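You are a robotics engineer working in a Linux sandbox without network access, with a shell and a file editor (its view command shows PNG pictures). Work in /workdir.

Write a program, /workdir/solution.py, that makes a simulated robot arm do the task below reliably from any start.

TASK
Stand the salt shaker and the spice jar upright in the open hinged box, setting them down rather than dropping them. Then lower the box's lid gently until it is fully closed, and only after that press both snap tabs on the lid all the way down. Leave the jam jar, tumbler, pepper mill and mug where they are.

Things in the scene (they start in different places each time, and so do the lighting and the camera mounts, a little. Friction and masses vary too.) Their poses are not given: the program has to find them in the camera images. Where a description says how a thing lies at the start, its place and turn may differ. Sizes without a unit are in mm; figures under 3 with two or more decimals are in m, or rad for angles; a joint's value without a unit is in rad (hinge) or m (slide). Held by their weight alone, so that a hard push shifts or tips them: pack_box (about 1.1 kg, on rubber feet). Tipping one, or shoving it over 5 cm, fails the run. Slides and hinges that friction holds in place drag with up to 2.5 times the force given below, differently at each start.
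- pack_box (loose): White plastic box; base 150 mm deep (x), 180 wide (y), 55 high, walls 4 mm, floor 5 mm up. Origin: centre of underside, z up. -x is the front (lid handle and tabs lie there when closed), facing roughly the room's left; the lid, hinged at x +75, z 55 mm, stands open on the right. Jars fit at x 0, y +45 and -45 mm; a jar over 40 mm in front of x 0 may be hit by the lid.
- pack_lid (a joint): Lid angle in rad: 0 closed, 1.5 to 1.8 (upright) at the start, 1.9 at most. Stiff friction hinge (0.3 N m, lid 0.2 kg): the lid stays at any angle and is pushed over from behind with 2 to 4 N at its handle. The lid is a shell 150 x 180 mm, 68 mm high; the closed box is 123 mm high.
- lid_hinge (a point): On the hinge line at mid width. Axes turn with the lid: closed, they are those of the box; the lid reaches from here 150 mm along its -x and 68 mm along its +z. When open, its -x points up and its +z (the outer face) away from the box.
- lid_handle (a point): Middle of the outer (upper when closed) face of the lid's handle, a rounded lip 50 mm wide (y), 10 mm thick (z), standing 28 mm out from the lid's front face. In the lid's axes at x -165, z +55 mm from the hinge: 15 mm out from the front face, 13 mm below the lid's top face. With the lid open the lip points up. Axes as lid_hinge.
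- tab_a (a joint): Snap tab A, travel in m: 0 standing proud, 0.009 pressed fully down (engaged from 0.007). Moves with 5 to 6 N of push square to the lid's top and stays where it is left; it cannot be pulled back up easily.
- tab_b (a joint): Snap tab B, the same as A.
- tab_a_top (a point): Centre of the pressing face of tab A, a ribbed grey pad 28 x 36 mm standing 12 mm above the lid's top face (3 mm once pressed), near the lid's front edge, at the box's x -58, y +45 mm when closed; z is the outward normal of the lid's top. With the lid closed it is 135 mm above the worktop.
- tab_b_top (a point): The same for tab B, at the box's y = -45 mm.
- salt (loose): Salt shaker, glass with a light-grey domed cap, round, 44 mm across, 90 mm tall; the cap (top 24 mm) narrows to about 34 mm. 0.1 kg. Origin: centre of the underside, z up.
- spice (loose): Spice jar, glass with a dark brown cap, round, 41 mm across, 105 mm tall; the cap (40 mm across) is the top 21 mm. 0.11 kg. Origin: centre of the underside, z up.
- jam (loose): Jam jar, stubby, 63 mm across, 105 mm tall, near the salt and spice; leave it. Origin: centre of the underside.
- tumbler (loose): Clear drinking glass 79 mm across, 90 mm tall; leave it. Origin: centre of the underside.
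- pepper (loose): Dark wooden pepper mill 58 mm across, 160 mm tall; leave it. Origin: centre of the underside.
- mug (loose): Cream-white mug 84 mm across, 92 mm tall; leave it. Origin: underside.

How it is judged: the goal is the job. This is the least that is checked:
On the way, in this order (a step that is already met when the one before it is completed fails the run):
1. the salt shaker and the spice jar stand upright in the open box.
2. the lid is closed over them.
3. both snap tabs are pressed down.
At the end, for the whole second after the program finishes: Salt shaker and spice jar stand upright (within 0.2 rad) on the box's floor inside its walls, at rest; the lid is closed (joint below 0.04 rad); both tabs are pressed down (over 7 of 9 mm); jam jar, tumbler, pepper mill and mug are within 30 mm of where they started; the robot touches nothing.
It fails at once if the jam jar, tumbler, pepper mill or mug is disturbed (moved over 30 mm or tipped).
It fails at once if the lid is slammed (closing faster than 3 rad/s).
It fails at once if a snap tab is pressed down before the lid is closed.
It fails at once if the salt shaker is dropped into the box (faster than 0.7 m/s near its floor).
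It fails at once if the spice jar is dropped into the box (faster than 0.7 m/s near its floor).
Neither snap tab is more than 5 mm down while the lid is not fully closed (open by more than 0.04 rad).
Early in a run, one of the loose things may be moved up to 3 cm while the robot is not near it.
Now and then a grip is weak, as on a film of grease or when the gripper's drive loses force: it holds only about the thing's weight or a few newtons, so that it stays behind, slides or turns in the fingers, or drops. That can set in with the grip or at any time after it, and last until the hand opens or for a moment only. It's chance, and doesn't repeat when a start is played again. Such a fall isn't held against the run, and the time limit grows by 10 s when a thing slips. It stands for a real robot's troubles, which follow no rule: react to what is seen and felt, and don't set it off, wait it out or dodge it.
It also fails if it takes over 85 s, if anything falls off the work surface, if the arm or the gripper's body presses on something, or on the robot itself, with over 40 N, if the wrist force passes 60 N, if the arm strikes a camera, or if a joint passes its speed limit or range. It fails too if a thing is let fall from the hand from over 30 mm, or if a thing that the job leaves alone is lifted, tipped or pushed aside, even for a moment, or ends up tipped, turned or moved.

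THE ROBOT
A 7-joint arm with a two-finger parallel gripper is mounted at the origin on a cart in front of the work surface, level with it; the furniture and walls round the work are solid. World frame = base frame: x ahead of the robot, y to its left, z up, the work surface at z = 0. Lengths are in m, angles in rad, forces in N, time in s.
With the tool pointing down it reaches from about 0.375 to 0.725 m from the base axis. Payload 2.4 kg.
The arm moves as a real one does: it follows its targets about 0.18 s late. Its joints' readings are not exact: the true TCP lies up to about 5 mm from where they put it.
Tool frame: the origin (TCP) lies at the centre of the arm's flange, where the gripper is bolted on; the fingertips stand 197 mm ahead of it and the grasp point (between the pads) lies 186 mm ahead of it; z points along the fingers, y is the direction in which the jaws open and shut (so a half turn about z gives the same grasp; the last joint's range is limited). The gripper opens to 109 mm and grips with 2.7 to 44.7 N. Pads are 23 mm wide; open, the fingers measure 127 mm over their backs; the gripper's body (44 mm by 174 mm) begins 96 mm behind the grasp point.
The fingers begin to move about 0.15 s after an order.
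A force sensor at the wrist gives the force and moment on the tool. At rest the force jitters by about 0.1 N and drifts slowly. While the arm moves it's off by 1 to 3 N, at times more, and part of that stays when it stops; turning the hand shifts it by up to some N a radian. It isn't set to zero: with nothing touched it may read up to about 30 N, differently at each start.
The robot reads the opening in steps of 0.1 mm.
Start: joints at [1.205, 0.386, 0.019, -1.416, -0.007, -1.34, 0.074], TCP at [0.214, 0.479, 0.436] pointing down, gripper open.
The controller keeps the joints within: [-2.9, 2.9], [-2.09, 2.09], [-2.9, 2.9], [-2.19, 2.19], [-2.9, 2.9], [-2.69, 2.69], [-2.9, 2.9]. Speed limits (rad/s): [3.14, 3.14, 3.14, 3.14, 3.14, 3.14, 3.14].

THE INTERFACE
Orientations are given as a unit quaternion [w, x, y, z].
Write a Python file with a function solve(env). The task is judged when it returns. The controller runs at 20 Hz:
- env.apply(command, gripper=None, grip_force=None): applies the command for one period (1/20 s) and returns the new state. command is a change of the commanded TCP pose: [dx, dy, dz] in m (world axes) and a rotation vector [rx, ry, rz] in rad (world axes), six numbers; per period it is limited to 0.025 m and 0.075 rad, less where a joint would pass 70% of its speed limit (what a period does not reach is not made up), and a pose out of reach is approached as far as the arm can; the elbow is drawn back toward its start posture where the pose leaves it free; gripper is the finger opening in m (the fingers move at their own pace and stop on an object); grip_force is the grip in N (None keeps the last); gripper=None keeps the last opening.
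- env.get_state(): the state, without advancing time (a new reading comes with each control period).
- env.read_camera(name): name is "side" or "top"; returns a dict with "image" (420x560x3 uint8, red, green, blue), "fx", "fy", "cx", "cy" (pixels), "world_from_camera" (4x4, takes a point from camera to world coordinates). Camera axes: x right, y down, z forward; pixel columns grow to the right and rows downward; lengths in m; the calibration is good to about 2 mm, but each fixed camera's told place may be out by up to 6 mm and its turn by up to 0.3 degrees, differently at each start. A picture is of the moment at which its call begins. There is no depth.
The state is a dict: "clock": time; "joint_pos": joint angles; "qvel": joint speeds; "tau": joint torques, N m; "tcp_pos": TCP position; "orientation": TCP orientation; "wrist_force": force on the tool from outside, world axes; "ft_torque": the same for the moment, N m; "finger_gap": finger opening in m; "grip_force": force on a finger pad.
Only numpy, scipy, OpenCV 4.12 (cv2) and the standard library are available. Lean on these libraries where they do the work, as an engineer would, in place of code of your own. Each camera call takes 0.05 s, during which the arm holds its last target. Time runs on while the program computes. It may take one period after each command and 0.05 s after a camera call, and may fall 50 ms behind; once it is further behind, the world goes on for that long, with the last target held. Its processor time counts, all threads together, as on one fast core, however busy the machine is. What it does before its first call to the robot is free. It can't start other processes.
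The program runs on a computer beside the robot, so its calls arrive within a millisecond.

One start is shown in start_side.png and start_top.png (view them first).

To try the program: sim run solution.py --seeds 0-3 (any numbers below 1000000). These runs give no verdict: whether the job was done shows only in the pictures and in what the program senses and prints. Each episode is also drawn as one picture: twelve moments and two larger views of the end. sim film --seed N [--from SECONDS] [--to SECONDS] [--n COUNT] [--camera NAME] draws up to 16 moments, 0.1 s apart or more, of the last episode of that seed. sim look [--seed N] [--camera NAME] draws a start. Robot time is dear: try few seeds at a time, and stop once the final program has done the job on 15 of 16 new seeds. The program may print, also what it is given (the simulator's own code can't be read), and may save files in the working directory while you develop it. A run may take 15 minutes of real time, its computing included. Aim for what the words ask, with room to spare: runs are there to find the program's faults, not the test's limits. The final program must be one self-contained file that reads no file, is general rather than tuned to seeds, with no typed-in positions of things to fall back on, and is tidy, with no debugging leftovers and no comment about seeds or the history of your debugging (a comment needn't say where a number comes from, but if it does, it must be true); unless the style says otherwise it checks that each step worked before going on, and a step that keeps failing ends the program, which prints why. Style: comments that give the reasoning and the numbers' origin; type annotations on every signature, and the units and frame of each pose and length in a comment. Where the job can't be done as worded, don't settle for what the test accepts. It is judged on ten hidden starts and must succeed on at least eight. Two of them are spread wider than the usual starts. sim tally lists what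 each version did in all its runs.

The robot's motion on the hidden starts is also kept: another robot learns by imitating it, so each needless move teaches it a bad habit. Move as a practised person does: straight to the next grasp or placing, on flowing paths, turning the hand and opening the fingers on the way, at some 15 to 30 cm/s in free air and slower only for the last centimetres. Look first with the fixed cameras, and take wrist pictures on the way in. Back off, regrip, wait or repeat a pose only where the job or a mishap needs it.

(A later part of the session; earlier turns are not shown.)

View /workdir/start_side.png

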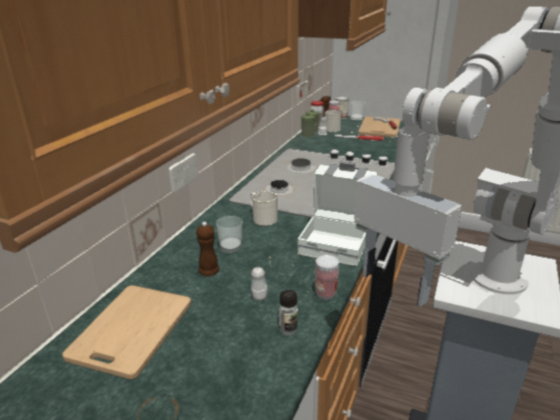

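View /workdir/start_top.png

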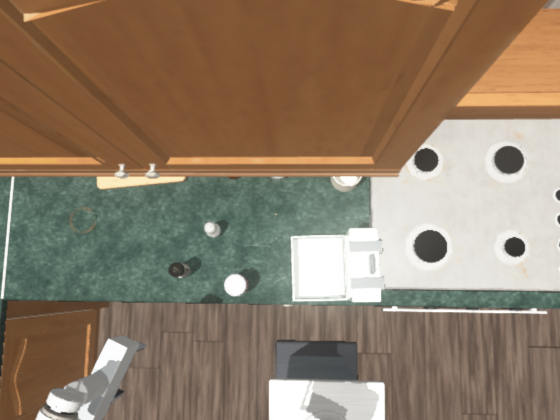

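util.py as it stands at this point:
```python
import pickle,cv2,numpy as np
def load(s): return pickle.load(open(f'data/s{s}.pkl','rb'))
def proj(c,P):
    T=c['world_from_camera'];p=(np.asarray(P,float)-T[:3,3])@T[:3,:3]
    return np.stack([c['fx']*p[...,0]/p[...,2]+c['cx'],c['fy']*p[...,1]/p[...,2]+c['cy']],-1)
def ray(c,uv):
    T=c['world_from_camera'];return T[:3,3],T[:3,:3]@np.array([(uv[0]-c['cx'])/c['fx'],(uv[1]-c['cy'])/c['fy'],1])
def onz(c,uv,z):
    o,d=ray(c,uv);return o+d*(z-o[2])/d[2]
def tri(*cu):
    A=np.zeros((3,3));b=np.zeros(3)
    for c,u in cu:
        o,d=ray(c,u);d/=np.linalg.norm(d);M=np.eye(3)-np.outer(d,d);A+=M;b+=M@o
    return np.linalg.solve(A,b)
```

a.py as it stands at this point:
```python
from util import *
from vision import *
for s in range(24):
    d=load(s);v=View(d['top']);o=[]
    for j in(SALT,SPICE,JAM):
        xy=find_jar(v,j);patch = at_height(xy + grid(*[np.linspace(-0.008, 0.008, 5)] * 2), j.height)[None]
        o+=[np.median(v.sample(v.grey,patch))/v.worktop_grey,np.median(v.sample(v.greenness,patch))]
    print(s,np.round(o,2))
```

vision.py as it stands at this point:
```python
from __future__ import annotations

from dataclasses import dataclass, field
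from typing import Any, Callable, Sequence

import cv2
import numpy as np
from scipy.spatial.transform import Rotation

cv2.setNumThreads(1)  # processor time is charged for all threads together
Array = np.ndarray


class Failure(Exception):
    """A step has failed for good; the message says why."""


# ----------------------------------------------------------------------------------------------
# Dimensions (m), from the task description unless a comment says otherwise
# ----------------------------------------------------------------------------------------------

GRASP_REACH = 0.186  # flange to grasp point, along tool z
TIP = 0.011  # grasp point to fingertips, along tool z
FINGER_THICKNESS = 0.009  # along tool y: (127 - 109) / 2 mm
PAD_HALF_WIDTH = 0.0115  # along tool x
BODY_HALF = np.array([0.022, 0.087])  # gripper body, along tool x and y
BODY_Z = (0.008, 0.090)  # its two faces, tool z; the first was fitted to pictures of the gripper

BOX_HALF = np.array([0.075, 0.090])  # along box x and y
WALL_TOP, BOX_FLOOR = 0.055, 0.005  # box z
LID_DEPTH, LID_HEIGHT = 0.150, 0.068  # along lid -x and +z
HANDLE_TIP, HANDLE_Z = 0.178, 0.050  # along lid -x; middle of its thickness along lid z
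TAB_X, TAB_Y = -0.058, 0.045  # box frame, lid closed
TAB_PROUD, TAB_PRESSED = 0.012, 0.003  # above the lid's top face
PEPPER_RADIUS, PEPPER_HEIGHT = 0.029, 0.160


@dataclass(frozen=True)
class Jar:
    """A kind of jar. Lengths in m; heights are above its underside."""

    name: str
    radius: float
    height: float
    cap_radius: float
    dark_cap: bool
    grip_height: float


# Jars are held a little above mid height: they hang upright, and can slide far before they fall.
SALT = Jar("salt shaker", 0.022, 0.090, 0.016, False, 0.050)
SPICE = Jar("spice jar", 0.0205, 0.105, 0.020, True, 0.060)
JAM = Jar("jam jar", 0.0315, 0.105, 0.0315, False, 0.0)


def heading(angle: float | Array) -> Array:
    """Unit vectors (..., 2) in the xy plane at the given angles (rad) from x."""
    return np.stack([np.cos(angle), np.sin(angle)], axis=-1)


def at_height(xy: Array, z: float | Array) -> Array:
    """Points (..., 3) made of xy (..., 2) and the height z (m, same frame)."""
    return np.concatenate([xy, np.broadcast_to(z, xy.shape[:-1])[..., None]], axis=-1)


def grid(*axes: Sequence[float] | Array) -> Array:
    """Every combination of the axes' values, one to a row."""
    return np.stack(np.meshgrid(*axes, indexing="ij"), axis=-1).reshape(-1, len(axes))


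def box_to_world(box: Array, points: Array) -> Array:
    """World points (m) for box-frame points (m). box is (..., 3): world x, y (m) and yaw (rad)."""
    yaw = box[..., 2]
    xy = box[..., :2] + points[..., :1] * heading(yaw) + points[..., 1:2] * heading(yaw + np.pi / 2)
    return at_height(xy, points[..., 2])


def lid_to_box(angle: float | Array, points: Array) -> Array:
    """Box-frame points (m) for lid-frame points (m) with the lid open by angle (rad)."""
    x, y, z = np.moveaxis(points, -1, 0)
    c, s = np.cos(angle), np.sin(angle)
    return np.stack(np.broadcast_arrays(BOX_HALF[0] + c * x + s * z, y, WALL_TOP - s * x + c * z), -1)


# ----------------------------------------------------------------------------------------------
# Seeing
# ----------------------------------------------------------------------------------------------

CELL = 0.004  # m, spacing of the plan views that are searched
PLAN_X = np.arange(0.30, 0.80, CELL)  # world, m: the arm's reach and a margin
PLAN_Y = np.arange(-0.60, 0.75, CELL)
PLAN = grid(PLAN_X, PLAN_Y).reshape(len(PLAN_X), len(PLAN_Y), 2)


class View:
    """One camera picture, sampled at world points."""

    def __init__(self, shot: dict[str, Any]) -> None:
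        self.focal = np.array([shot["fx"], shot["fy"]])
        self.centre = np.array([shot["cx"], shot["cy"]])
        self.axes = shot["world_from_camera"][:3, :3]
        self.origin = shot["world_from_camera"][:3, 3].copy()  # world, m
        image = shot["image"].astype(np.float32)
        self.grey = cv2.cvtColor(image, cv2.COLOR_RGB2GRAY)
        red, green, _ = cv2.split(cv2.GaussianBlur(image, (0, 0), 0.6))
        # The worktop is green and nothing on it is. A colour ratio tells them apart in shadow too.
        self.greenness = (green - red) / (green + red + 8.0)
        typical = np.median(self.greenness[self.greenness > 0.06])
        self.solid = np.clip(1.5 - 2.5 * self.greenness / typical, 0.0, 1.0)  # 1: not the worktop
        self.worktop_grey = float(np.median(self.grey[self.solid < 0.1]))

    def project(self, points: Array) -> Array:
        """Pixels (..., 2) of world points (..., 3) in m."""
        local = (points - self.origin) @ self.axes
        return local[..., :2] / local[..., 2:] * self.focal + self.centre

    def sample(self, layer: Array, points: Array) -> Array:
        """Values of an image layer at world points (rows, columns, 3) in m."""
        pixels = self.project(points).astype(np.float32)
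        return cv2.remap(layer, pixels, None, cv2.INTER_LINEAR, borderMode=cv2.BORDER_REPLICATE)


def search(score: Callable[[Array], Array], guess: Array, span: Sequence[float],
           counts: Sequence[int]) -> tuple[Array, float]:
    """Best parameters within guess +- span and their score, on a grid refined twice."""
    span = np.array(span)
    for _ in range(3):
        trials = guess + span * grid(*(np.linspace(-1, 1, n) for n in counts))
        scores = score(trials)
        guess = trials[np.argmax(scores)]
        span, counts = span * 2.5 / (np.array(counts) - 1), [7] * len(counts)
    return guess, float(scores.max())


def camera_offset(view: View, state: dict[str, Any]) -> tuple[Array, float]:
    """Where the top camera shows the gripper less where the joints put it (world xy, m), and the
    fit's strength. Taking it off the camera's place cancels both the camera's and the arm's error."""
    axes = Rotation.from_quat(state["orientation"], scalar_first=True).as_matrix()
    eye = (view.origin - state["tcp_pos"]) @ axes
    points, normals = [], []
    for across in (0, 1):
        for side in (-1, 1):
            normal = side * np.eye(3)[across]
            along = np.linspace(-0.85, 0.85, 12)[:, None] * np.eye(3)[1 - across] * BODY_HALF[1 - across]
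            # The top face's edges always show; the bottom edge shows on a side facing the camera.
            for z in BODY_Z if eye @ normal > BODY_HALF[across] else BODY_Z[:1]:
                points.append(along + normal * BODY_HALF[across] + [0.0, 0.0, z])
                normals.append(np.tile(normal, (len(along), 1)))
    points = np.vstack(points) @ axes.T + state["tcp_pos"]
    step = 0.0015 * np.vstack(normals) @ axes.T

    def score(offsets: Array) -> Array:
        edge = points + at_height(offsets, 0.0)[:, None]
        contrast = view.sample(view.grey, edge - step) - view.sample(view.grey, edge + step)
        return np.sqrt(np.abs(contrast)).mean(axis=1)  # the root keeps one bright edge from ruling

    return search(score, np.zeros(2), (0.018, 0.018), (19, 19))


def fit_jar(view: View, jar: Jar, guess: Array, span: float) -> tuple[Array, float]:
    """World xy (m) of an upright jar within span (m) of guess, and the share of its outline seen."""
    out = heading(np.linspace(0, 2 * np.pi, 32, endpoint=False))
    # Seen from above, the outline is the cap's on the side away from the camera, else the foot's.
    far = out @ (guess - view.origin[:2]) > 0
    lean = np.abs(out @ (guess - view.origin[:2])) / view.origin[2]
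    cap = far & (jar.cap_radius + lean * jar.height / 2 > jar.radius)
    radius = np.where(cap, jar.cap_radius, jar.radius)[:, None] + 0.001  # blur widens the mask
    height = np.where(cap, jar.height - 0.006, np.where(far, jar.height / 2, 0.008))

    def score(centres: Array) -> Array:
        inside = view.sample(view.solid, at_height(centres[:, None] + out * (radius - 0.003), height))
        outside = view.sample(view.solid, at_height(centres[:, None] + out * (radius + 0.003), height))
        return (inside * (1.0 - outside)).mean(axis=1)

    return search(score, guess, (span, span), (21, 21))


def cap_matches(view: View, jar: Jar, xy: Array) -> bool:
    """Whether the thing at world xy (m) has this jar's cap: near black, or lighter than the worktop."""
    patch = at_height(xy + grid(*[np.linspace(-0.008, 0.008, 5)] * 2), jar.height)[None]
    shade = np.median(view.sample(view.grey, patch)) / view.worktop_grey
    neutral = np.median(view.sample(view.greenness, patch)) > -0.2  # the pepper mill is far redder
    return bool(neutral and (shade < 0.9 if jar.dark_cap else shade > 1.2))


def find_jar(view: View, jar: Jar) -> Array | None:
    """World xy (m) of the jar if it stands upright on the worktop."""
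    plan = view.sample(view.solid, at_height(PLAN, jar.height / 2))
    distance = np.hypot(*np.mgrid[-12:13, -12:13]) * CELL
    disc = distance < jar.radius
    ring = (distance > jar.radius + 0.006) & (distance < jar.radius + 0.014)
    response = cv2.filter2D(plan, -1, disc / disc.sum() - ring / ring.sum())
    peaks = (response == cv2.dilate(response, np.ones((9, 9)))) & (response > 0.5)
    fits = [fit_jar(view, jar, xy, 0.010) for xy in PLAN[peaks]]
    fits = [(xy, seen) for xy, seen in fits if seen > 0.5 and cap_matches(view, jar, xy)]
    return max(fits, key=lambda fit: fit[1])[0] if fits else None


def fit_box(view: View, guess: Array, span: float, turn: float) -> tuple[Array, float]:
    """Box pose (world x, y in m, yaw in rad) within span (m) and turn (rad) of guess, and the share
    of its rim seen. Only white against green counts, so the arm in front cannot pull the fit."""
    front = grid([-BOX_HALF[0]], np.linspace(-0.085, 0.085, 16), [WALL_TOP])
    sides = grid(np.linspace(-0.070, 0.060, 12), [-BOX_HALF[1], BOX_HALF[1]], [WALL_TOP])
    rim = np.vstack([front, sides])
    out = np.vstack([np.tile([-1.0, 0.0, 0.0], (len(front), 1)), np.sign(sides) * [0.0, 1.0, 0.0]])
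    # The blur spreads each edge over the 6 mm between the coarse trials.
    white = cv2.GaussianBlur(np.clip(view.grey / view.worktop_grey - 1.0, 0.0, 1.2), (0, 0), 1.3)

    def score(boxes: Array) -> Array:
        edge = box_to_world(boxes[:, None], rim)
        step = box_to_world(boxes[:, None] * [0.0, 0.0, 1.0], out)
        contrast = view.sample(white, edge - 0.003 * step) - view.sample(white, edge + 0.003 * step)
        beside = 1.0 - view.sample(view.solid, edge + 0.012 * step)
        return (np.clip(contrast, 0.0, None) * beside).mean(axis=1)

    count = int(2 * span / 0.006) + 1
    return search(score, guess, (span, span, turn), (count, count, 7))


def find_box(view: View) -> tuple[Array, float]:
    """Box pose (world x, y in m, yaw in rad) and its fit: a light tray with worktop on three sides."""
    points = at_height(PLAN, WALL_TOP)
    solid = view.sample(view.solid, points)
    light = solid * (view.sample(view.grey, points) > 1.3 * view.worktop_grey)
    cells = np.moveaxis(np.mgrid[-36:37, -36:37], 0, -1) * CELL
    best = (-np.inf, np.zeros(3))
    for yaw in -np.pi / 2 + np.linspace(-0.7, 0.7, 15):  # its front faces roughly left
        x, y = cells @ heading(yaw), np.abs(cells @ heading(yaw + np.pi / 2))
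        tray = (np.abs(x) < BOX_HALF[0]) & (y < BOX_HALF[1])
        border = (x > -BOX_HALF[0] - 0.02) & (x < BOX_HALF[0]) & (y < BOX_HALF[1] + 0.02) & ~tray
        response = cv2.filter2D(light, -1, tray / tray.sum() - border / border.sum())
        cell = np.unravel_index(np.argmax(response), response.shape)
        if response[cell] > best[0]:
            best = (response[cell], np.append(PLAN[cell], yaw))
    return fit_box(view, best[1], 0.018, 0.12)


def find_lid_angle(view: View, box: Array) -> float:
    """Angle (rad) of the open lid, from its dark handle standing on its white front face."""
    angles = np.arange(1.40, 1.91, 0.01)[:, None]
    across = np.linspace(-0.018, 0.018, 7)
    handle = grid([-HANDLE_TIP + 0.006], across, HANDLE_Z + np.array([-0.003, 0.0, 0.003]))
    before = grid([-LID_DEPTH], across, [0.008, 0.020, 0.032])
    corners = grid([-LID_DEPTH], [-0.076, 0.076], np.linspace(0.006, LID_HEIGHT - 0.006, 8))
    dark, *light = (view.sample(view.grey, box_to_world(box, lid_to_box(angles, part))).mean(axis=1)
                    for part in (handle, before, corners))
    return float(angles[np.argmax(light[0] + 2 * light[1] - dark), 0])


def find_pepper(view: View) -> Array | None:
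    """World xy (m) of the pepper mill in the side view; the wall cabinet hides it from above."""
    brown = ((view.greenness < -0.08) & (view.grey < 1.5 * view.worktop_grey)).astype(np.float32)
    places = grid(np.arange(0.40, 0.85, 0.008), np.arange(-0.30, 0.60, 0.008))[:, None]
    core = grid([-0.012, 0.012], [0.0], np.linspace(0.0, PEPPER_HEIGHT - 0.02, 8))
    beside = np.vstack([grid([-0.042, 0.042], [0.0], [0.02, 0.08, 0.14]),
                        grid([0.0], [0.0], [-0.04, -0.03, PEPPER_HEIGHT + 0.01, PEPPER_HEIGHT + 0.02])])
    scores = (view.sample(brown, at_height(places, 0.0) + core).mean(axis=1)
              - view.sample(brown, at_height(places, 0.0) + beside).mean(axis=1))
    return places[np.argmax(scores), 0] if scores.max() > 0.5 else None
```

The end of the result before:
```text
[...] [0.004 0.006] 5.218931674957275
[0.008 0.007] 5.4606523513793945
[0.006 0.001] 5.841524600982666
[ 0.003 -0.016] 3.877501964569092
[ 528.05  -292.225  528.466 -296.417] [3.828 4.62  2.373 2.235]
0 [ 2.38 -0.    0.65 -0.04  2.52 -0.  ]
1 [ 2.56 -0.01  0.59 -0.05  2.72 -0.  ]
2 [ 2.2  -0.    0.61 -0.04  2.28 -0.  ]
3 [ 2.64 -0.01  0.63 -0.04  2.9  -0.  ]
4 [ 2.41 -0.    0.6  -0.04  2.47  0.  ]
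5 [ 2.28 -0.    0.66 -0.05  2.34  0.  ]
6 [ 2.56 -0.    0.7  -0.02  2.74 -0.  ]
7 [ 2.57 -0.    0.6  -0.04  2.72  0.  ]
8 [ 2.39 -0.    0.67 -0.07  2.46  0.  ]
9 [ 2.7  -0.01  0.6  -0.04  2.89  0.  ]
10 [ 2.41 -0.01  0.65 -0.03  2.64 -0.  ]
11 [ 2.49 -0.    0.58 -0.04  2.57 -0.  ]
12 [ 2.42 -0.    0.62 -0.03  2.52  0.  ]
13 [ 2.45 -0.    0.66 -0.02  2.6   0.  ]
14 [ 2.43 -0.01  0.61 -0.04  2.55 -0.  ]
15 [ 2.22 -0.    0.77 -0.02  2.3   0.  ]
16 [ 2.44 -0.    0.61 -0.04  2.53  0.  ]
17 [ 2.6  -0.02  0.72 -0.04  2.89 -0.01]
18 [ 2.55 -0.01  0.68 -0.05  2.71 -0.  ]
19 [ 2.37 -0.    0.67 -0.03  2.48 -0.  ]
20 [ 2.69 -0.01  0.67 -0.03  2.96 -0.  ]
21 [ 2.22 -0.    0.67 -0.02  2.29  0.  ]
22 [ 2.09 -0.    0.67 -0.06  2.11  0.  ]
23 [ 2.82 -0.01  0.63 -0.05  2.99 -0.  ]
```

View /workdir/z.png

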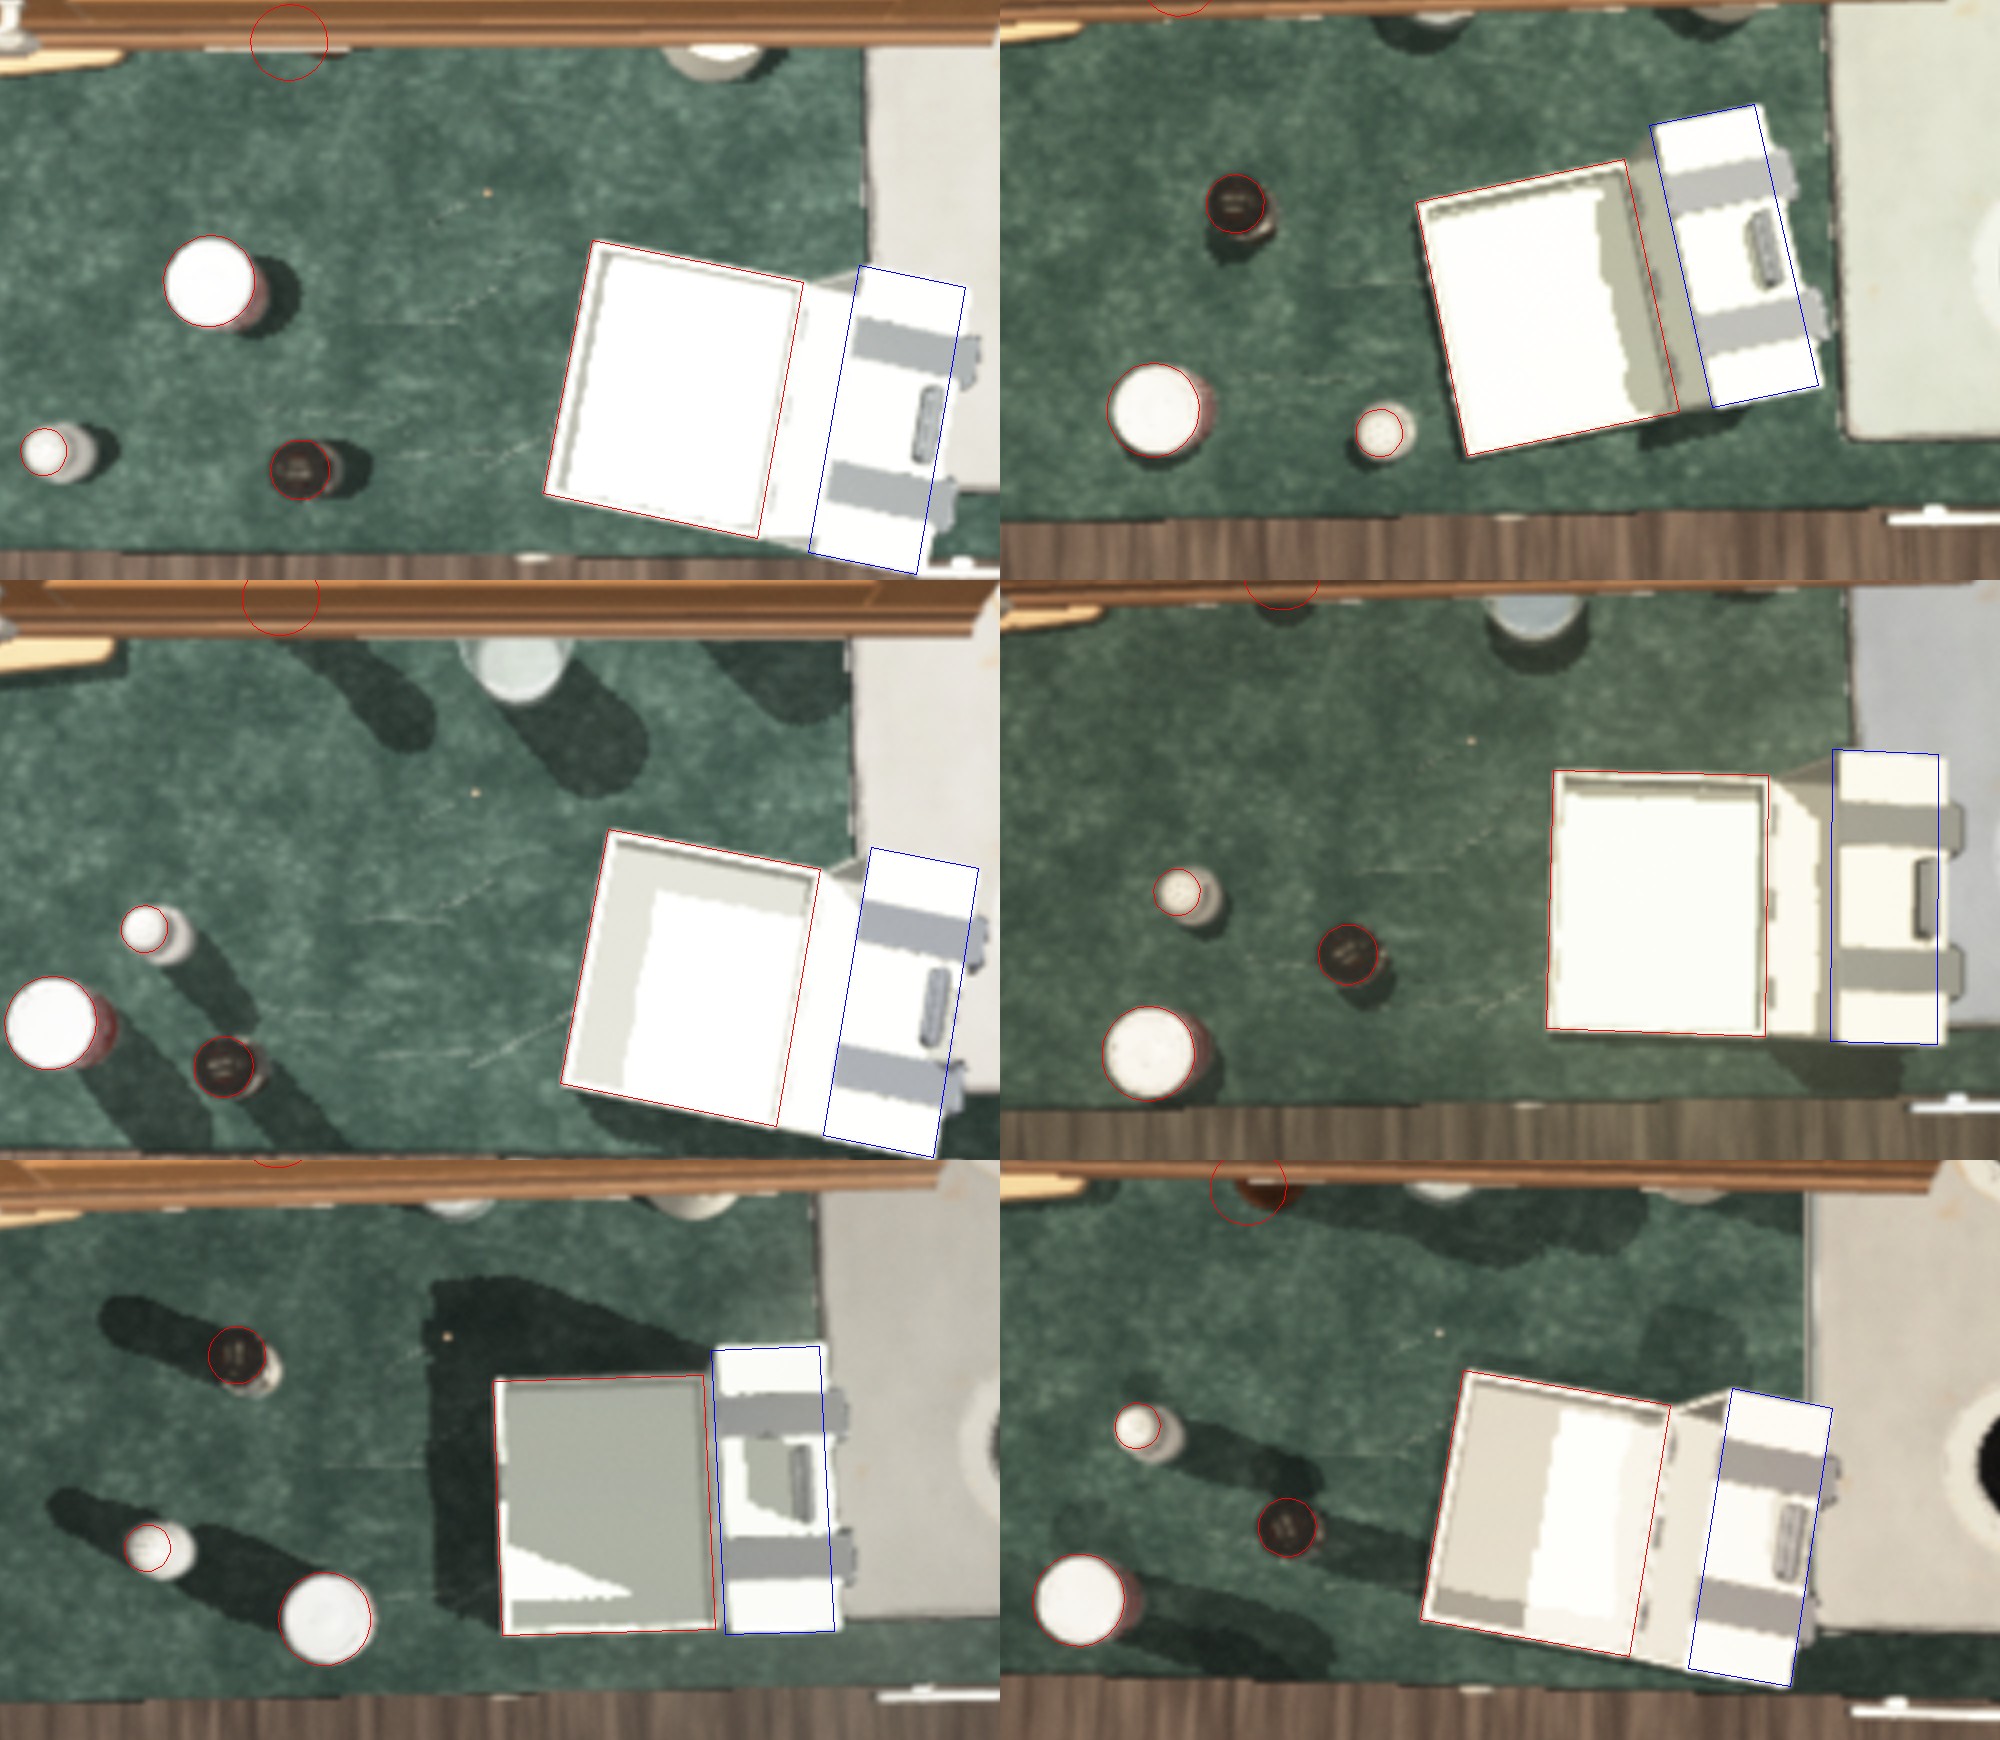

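```bash
cd /workdir; cat > a.py <<'E'
from util import *
from vision import *
log,pics=pickle.load(open('data/probe.pk','rb'))
d=pics[6];K=5;out=[]
for cam,(x0,y0) in(('side',(190,40)),('top',(150,150))):
    v=View(d[cam])
    if cam=='top': v.origin[:2]-=camera_offset(v,d['state'])[0]
    im=cv2.resize(d[cam]['image'][:,:,::-1],None,fx=K,fy=K,interpolation=cv2.INTER_CUBIC)
    def pl(P,c=(0,0,255)): cv2.polylines(im,[((v.project(np.array(P))+.5)*K-.5).round().astype(np.int32)],False,c,1)
    t=d['state']['tcp_pos']
    if cam=='side':
        for h in(.008,.1,.15,.2): pl([t+[-.05,0,h],t+[.05,0,h]])
    else: pl(at_height(t[:2]+.045*heading(np.linspace(0,6.28,40)),t[2]+.15))
    pl([[.635,-.1,.46],[.635,.8,.46]],(0,255,0));pl([[.635,-.1,.48],[.635,.8,.48]],(255,0,0))
    out.append(im[y0*K:(y0+170)*K,x0*K:(x0+180)*K])
cv2.imwrite('z.png',np.hstack(out))
E
python3 a.py
```

View /workdir/z.png

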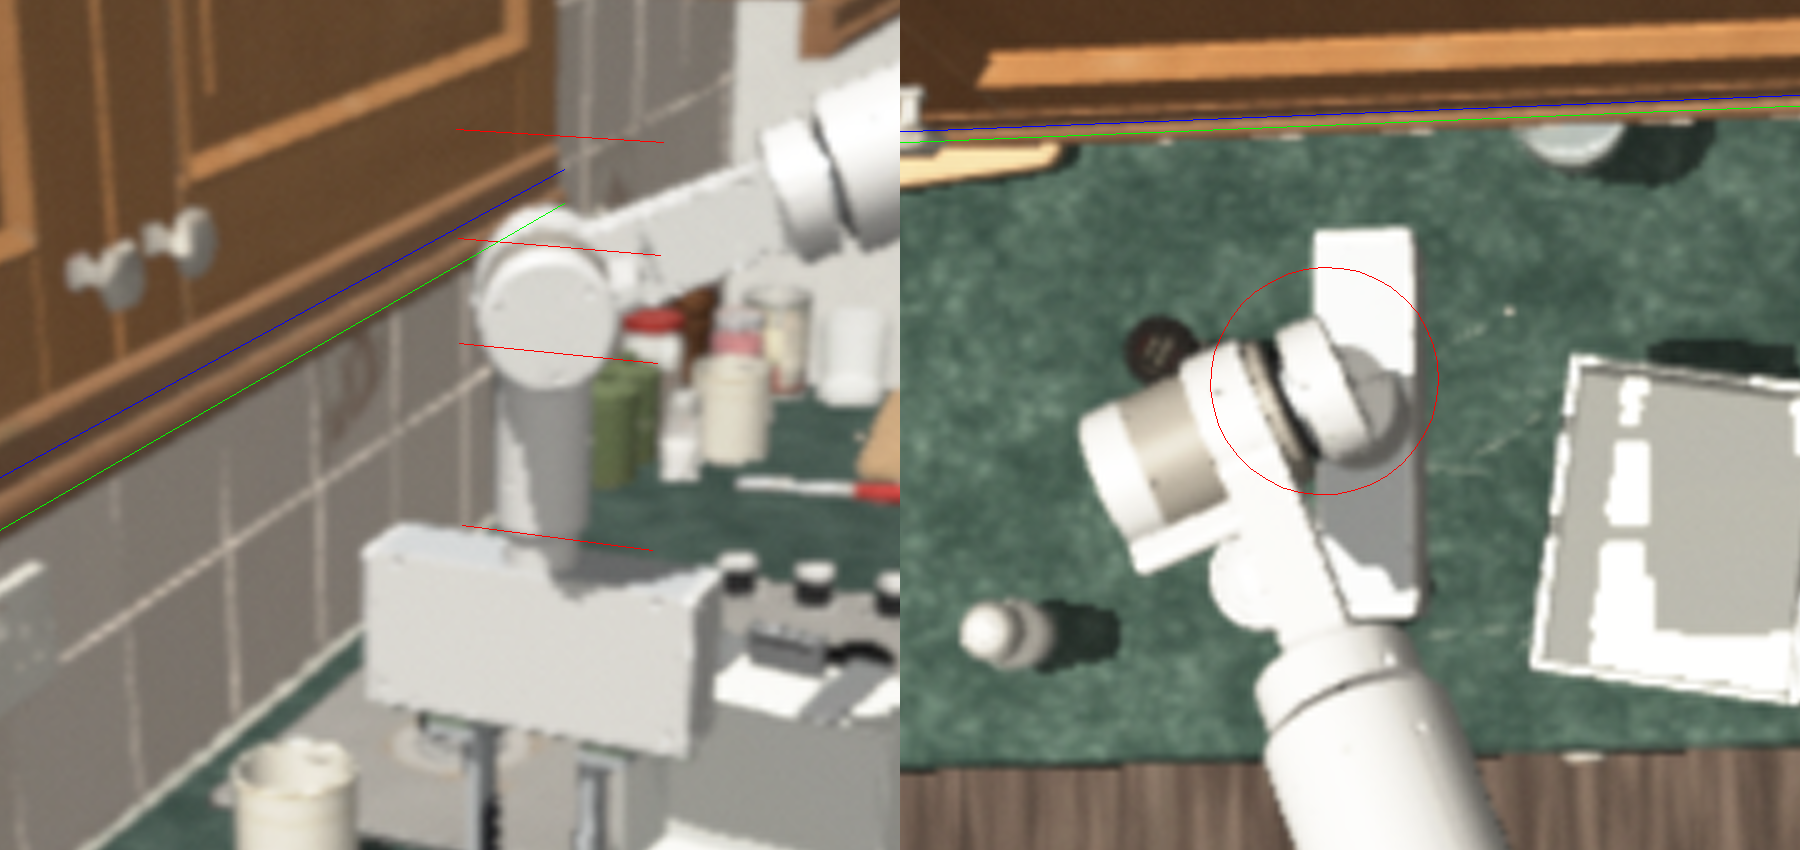

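```bash
cd /workdir; python3 - <<'E'
s=open('vision.py').read()
s=s.replace("""    radius = np.where(cap, jar.cap_radius, jar.radius)[:, None] + 0.001  # blur widens the mask
""","""    bloom = 0.001 if jar.dark_cap else 0.003  # blur widens a thing's mask, a light thing's more
    radius = np.where(cap, jar.cap_radius, jar.radius)[:, None] + bloom
""")
open('vision.py','w').write(s)
E
cat > motion.py <<'E'


# ----------------------------------------------------------------------------------------------
# Moving
# ----------------------------------------------------------------------------------------------
# A hand pose is [x, y, z, yaw, pitch]: the grasp point (world, m), the direction of the jaws' axis
# from world x (rad), and the hand's turn about that axis from pointing straight down (rad).

PERIOD = 0.05  # s
FAST, NEAR, CREEP = 0.28, 0.12, 0.025  # m/s: in free air, among things, feeling for contact
ACCELERATION = 0.9  # m/s^2
POSE_WEIGHTS = np.array([1.0, 1.0, 1.0, 0.24, 0.40])  # m of path per m, and per rad of turn

# Measured in the pictures: the wall cabinet hangs beyond world x 0.63 m above z 0.455 m, and the
# wrist, 0.035 m in radius, is 0.14 m behind the flange.
WRIST_REACH = GRASP_REACH + 0.14  # m from the grasp point
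WRIST_MAX_X = 0.575  # world, m: leaves 20 mm to the cabinet
WRIST_UNDER_CABINET = (0.062, 0.095)  # grasp point z (m): well clear below it, about to touch it


@dataclass
class Leg:
    """One straight piece of a path."""

    pose: Array  # hand pose at its end
    speed: float = FAST  # m/s
    blend: float = 0.0  # m before and after its end over which the corner is rounded


def hand_pose(xy: Array, z: float, yaw: float, pitch: float = 0.0) -> Array:
    """Hand pose from world xy and z (m) and the two angles (rad)."""
    return np.array([xy[0], xy[1], z, yaw, pitch])


def raised(pose: Array, height: float) -> Array:
    """The hand pose moved up by height (m)."""
    return pose + np.array([0.0, 0.0, height, 0.0, 0.0])


def flange_pose(pose: Array) -> tuple[Array, Rotation]:
    """TCP position (world, m) and orientation for a hand pose, leaning back from the cabinet."""
    turn = Rotation.from_euler("ZXY", [pose[3] + np.pi / 2, np.pi, pose[4]])
    excess = pose[0] - WRIST_REACH * turn.apply([0.0, 0.0, 1.0])[0] - WRIST_MAX_X
    lean = max(excess, 0.0) / WRIST_REACH * np.interp(pose[2], WRIST_UNDER_CABINET, [0.0, 1.0])
    turn = Rotation.from_rotvec([0.0, -lean, 0.0]) * turn
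    return pose[:3] - turn.apply([0.0, 0.0, GRASP_REACH]), turn


def timed_path(start: Array, legs: Sequence[Leg], start_speed: float) -> Array:
    """Hand poses, one per period, along the legs: corners rounded, speed and acceleration limited."""
    corners = np.array([start] + [leg.pose for leg in legs]) * POSE_WEIGHTS
    lengths = np.maximum(np.linalg.norm(np.diff(corners, axis=0), axis=1), 1e-9)
    ways = np.diff(corners, axis=0) / lengths[:, None]
    points, limits = [corners[:1]], [[legs[0].speed]]
    for i, leg in enumerate(legs):
        cut = min(leg.blend, lengths[i], 0.5 * lengths[i + 1]) if i + 1 < len(legs) else 0.0
        here = points[-1][-1]
        cut = min(cut, float(np.linalg.norm(corners[i + 1] - here)))
        entry = corners[i + 1] - cut * ways[i]
        count = int(np.linalg.norm(entry - here) / 0.001)
        if count:
            points.append(np.linspace(here, entry, count + 1)[1:])
            limits.append(np.full(count, leg.speed))
        if cut > 0.001:  # a quadratic Bezier curve round the corner
            u = np.linspace(0, 1, int(cut / 0.0005) + 1)[1:, None]
            points.append(corners[i + 1] - (1 - u) ** 2 * cut * ways[i] + u ** 2 * cut * ways[i + 1])
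            limits.append(leg.speed + (legs[i + 1].speed - leg.speed) * u[:, 0])
    points, speed = np.vstack(points), np.concatenate(limits)
    if len(points) < 3:
        return legs[-1].pose[None]
    steps = np.linalg.norm(np.diff(points, axis=0), axis=1)
    bend = np.linalg.norm(np.diff(np.diff(points, axis=0) / steps[:, None], axis=0), axis=1) / steps[1:]
    speed[1:-1] = np.minimum(speed[1:-1], np.sqrt(1.5 * ACCELERATION / np.maximum(bend, 1e-6)))
    speed[0], speed[-1] = start_speed, 0.0
    # v^2 may change by at most 2 a s: a running minimum from each end.
    budget = 2 * ACCELERATION * np.append(0.0, np.cumsum(steps))
    squared = np.minimum.accumulate(speed ** 2 - budget) + budget
    squared = np.minimum.accumulate((squared + budget)[::-1])[::-1] - budget
    speed = np.sqrt(np.maximum(squared, 0.0))
    times = np.append(0.0, np.cumsum(2 * steps / (speed[1:] + speed[:-1])))
    ticks = np.arange(1, np.ceil(times[-1] / PERIOD) + 1) * PERIOD
    return np.stack([np.interp(ticks, times, axis) for axis in points.T], axis=1) / POSE_WEIGHTS


class Arm:
    """Sends hand poses to the robot and keeps its latest readings."""

    def __init__(self, env: Any) -> None:
        self.env = env
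        self.state = env.get_state()
        self.position = self.state["tcp_pos"].copy()  # commanded TCP, world, m
        self.turn = Rotation.from_quat(self.state["orientation"], scalar_first=True)
        jaws = self.turn.apply([0.0, 1.0, 0.0])
        self.pose = np.append(self.grasp_point, [np.arctan2(jaws[1], jaws[0]), 0.0])  # commanded
        self.speed = 0.0  # m/s along the commanded path
        self.opening: float | None = None  # m, commanded
        self.forces = [self.state["wrist_force"]]  # world, N, one per period

    @property
    def grasp_point(self) -> Array:
        """Measured grasp point, world, m."""
        turn = Rotation.from_quat(self.state["orientation"], scalar_first=True)
        return self.state["tcp_pos"] + turn.apply([0.0, 0.0, GRASP_REACH])

    def recent_force(self) -> Array:
        """Wrist force (world, N) over the last half second: the zero for a contact to come."""
        return np.median(self.forces[-10:], axis=0)

    def step(self, pose: Array) -> None:
        """Command a hand pose for one period, as far as the controller's limits allow."""
        position, turn = flange_pose(pose)
        shift, spin = position - self.position, (turn * self.turn.inv()).as_rotvec()
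        share = 1.0 / max(1.0, np.linalg.norm(shift) / 0.0245, np.linalg.norm(spin) / 0.073)
        self.state = self.env.apply(np.append(shift, spin) * share, self.opening, GRIP_FORCE)
        self.position = self.position + shift * share
        self.turn = Rotation.from_rotvec(spin * share) * self.turn
        self.speed = float(np.linalg.norm((pose - self.pose) * POSE_WEIGHTS)) / PERIOD
        self.pose = pose
        self.forces.append(self.state["wrist_force"])

    def follow(self, legs: Sequence[Leg], until: Callable[[], bool] = lambda: False) -> bool:
        """Run along the legs. True if until() cut the run short, with the arm still under way."""
        for pose in timed_path(self.pose, legs, self.speed):
            self.step(pose)
            if until():
                return True
        self.speed = 0.0
        return False

    def hold(self, seconds: float, until: Callable[[], bool] = lambda: False) -> bool:
        """Keep the commanded pose for so long. True if until() came first."""
        for _ in range(round(seconds / PERIOD)):
            self.step(self.pose)
            if until():
                return True
        return False

    def halt(self) -> None:
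        """Stop where the hand is: the command, which runs ahead of the arm, is taken back."""
        self.step(np.append(self.grasp_point, self.pose[3:]))
        self.speed = 0.0

    def distance_to(self, pose: Array) -> float:
        """Level distance (m) from the commanded grasp point to a hand pose."""
        return float(np.linalg.norm(self.pose[:2] - pose[:2]))
E
cat > task.py <<'E'

GRIP_FORCE = 20.0
SLOT_X, SLOT_Y = -0.005, 0.037
PUSH_RADIUS = 0.128

class Job:
    def __init__(self, env):
        self.env = env
        self.arm = Arm(env)
        view = View(env.read_camera("top"))
        self.pepper = find_pepper(View(env.read_camera("side")))
        self.offset = camera_offset(view, self.arm.state)[0]
        view.origin[:2] -= self.offset
        self.box, _ = find_box(view)
        self.lid = find_lid_angle(view, self.box)
        self.jars = {j: find_jar(view, j) for j in (SALT, SPICE, JAM)}
        print(self.offset, self.box, self.lid, list(self.jars.values()), self.pepper)

    def look(self):
        st = self.env.get_state()
        view = View(self.env.read_camera("top"))
        off = camera_offset(view, st)
        view.origin[:2] -= self.offset
        print('look', round(st['clock'],2), 'off',(off[0]*1000).round(1), round(off[1],1), end=' ')
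        b, sc = fit_box(view, self.box, 0.036, 0.1)
        print('box', ((b-self.box)*1000).round(), round(sc,2), end=' ')
        if sc>.3: self.box=b
        for j, xy in self.jars.items():
            n, sc = fit_jar(view, j, xy, 0.036)
            print(j.name[:4], ((n-xy)*1000).round(), round(sc,2), end=' ')
            if sc > .65: self.jars[j] = n
        print()

    def grasp_yaw(self, jar):
        xy = self.jars[jar]; home = self.box[2] + np.pi/2
        yaws = home + np.linspace(-1.5, 1.3, 29)
        u, v = heading(yaws)[:, None], heading(yaws + np.pi/2)[:, None]
        f = grid([-.047, .047], [-.0115, 0, .0115]); f = xy + f[:, :1]*u + f[:, 1:]*v
        clear = np.full(len(yaws), 0.025)
        for j, o in self.jars.items():
            if j is not jar: clear = np.minimum(clear, np.linalg.norm(f-o, axis=2).min(1) - j.radius)
        return yaws[np.argmax(clear - 0.004*np.abs(yaws-home))]

    def pack(self, jar, side):
        arm = self.arm
        def legs():
            g = hand_pose(self.jars[jar], jar.grip_height, self.grasp_yaw(jar))
            return [Leg(hand_pose(g, 0.16, g[3]), FAST, 0.035), Leg(raised(g, .02), 0.2), Leg(g, NEAR)]
        arm.opening = 0.076 if arm.pose[2] > .15 else arm.opening
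        if arm.pose[2] < .15:
            arm.follow([Leg(hand_pose(arm.pose, .16, arm.pose[3]), .2, .035)] + legs(), lambda: arm.pose[2] > .145)
            arm.opening = 0.076
        L = legs()
        if arm.follow(L, lambda: arm.distance_to(L[0].pose) < .15):
            self.look()
        arm.follow(legs())
        arm.hold(.1)
        arm.opening = 0.0
        arm.hold(.05); self.look()
        arm.hold(1.5, lambda: arm.state['grip_force'] > .7*GRIP_FORCE)
        print('grip', arm.state['clock'], arm.state['finger_gap'], arm.grasp_point - arm.pose[:3])
        del self.jars[jar]
        z0 = arm.grasp_point[2]
        slot = box_to_world(self.box, np.array([SLOT_X, side*SLOT_Y, 0]))
        p = hand_pose(slot, z0 + BOX_FLOOR, self.box[2] + np.pi/2)
        top = z0 + .145
        arm.follow([Leg(hand_pose(arm.pose, top, arm.pose[3]), .22, .035), Leg(hand_pose(p, top, p[3]), FAST, .05), Leg(raised(p, .012), .18), Leg(raised(p, -.012), CREEP)], lambda: arm.pose[2] < p[2]+.009 and arm.distance_to(p) < .01)
        zero = arm.recent_force()
        felt = lambda: arm.state['wrist_force'][2] - zero[2] > 3
        hit = arm.follow([Leg(raised(p, -.012), CREEP)], felt) or arm.hold(.3, felt)
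        print('set', arm.state['clock'], hit, arm.state['finger_gap'], arm.grasp_point - p[:3])
        arm.opening = 2*jar.radius + .012
        arm.halt()
        arm.hold(.05); self.look()
        arm.hold(1, lambda: arm.state['finger_gap'] > arm.opening - .006)

    def lidpose(self, angle, r):
        q = lid_to_box(angle, np.array([-r, 0, LID_HEIGHT])) + [PAD_HALF_WIDTH, 0, TIP]
        return np.append(box_to_world(self.box, q), [self.box[2]+np.pi/2, 0])

    def close(self):
        arm = self.arm; yaw = self.box[2]+np.pi/2
        B = lambda x,y,z: np.append(box_to_world(self.box, np.array([x,y,z+TIP])), [yaw, 0])
        a0 = self.lid + .17
        s = self.lidpose(a0, PUSH_RADIUS)
        arc = [Leg(self.lidpose(a, PUSH_RADIUS), .07 if a > self.lid - .1 else .13, .006) for a in np.arange(a0-.08, .12, -.08)]
        L = [Leg(hand_pose(arm.pose, .16, yaw), .2, .035), Leg(B(.03, 0, .265), FAST, .04), Leg(hand_pose(s, .265+TIP, yaw), FAST, .04), Leg(s, .18, .012)]
        end = self.lidpose(0, PUSH_RADIUS)
        rest = arc + [Leg(raised(end, .012), .08, .004), Leg(raised(end, -.012), CREEP)]
        arm.follow(L + rest, lambda: arm.pose[2] > .14)
        arm.opening = 0.
        L[0].pose = hand_pose(arm.pose, .16, yaw)
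        zero = arm.recent_force()
        felt = lambda: np.linalg.norm(arm.state['wrist_force'] - zero) > 18
        hit = arm.follow(L[1:] + rest, felt) or arm.hold(.3, felt)
        print('lid', arm.state['clock'], hit, arm.grasp_point - end[:3])
        lidz = arm.grasp_point[2] - TIP
        arm.halt()
        for y in (TAB_Y, -TAB_Y):
            t = B(TAB_X, y, lidz + TAB_PROUD)
            arm.follow([Leg(hand_pose(arm.pose, t[2]+.02, yaw), NEAR, .012), Leg(raised(t, .02), NEAR, .012), Leg(raised(t, .004), .08), Leg(raised(t, -.02), CREEP)], lambda: arm.distance_to(t) < .001 and arm.pose[2] < t[2] + .003)
            zero = arm.recent_force()
            felt = lambda: arm.state['wrist_force'][2] - zero[2] > 22
            hit = arm.follow([Leg(raised(t, -.02), CREEP)], felt) or arm.hold(.3, felt)
            print('tab', arm.state['clock'], hit, arm.grasp_point[2] - TIP - lidz)
            arm.halt()
        arm.follow([Leg(raised(arm.pose, .06), .2)])
        arm.hold(.2)

def solve(env):
    job = Job(env)
    order = sorted((SALT, SPICE), key=lambda j: -job.jars[j][1])
    far = max(order, key=lambda j: job.jars[j][0])
    for j in order:
        job.pack(j, 1 if j is far else -1)
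    job.close()
E
cat > wrap.py <<'E'


_solve = solve
def solve(env):
    import pickle
    class W:
        def __init__(s): s.log=[]; s.pics=[]
        def apply(s,c,gripper=None,grip_force=None):
            st=env.apply(c,gripper,grip_force); s.log.append((np.array(c),gripper,st)); return st
        def get_state(s): return env.get_state()
        def read_camera(s,n):
            st=env.get_state(); d=env.read_camera(n); s.pics.append((n,st,d)); return d
    w=W()
    np.set_printoptions(precision=4,suppress=True,linewidth=200)
    try: _solve(w)
    finally:
        tag='%.6f'%w.pics[0][2]['world_from_camera'][0,3]
        env.apply(np.zeros(6)); w.read_camera('top'); w.read_camera('side')
        print('TAG',tag); pickle.dump((w.log,w.pics),open('runs/%s.pk'%tag,'wb'))
E
mkdir -p runs; cat > go.sh <<'E'
#!/bin/bash
cd /workdir; cat vision.py motion.py task.py > solution.py; cat solution.py $2 wrap.py > dev.py
sim run dev.py --seeds $1 > last.log 2>&1
python3 - <<'P'
import re,os
t=open('last.log').read()
for b in re.split(r'(?m)^(?=seed \d+:)',t):
    m=re.match(r'seed (\d+):',b);g=re.search(r'TAG (\S+)',b)
    if m and g: os.rename(f'runs/{g[1]}.pk',f'runs/r{m[1]}.pk')
print(re.sub(r' *TAG.*\n','',t))
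P
E
chmod +x go.sh; cat > tr.py <<'E'
import sys,pickle,numpy as np
from scipy.spatial.transform import Rotation as R
log,pics=pickle.load(open(f'runs/r{sys.argv[1]}.pk','rb'));a,b=map(float,sys.argv[2:4]);k=int(sys.argv[4]) if len(sys.argv)>4 else 1
np.set_printoptions(precision=1,suppress=True,linewidth=200,floatmode='fixed')
f0=log[0][2]['wrist_force']
for c,g,s in log[::k]:
    if a<=s['clock']<=b:
        p=s['tcp_pos']+R.from_quat(s['orientation'],scalar_first=True).apply([0,0,.186])
        print('%.2f'%s['clock'],c[:3]*1e3,p*1e3,s['wrist_force']-f0,'%.1f %.1f'%(s['finger_gap']*1e3,s['grip_force']))
E
./go.sh 2
```

```text
seed 2: stopped at 0.52 s: the program stopped with an error, or used up its computing time (0.52 s, 0.28 s of it while the program computed)
  peaks (forces smoothed over 0.04 s; joint_speed as a share of its limit): {'wrist_N': 0.01, 'joint_speed': 0.0}
  printed:
    Traceback (most recent call last):
      File "/workdir/dev.py", line 536, in solve
        try: _solve(w)
             ~~~~~~^^^
      File "/workdir/dev.py", line 520, in solve
        job.pack(j, 1 if j is far else -1)
        ~~~~~~~~^^^^^^^^^^^^^^^^^^^^^^^^^^
      File "/workdir/dev.py", line 458, in pack
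        L = legs()
      File "/workdir/dev.py", line 452, in legs
        g = hand_pose(self.jars[jar], jar.grip_height, self.grasp_yaw(jar))
                                                       ~~~~~~~~~~~~~~^^^^^
      File "/workdir/dev.py", line 446, in grasp_yaw
        if j is not jar: clear = np.minimum(clear, np.linalg.norm(f-o, axis=2).min(1) - j.radius)
                                                                  ~^~
    TypeError: unsupported operand type(s) for -: 'float' and 'NoneType'
    [0.004  0.0048] [ 0.4782  0.0234 -1.7377] 1.58 [array([0.4422, 0.4408]), array([0.5922, 0.3389]), None] [0.776 0.332]
seed 2 drawn, picture: /workdir/pics/film_28_2.png
1 run
```

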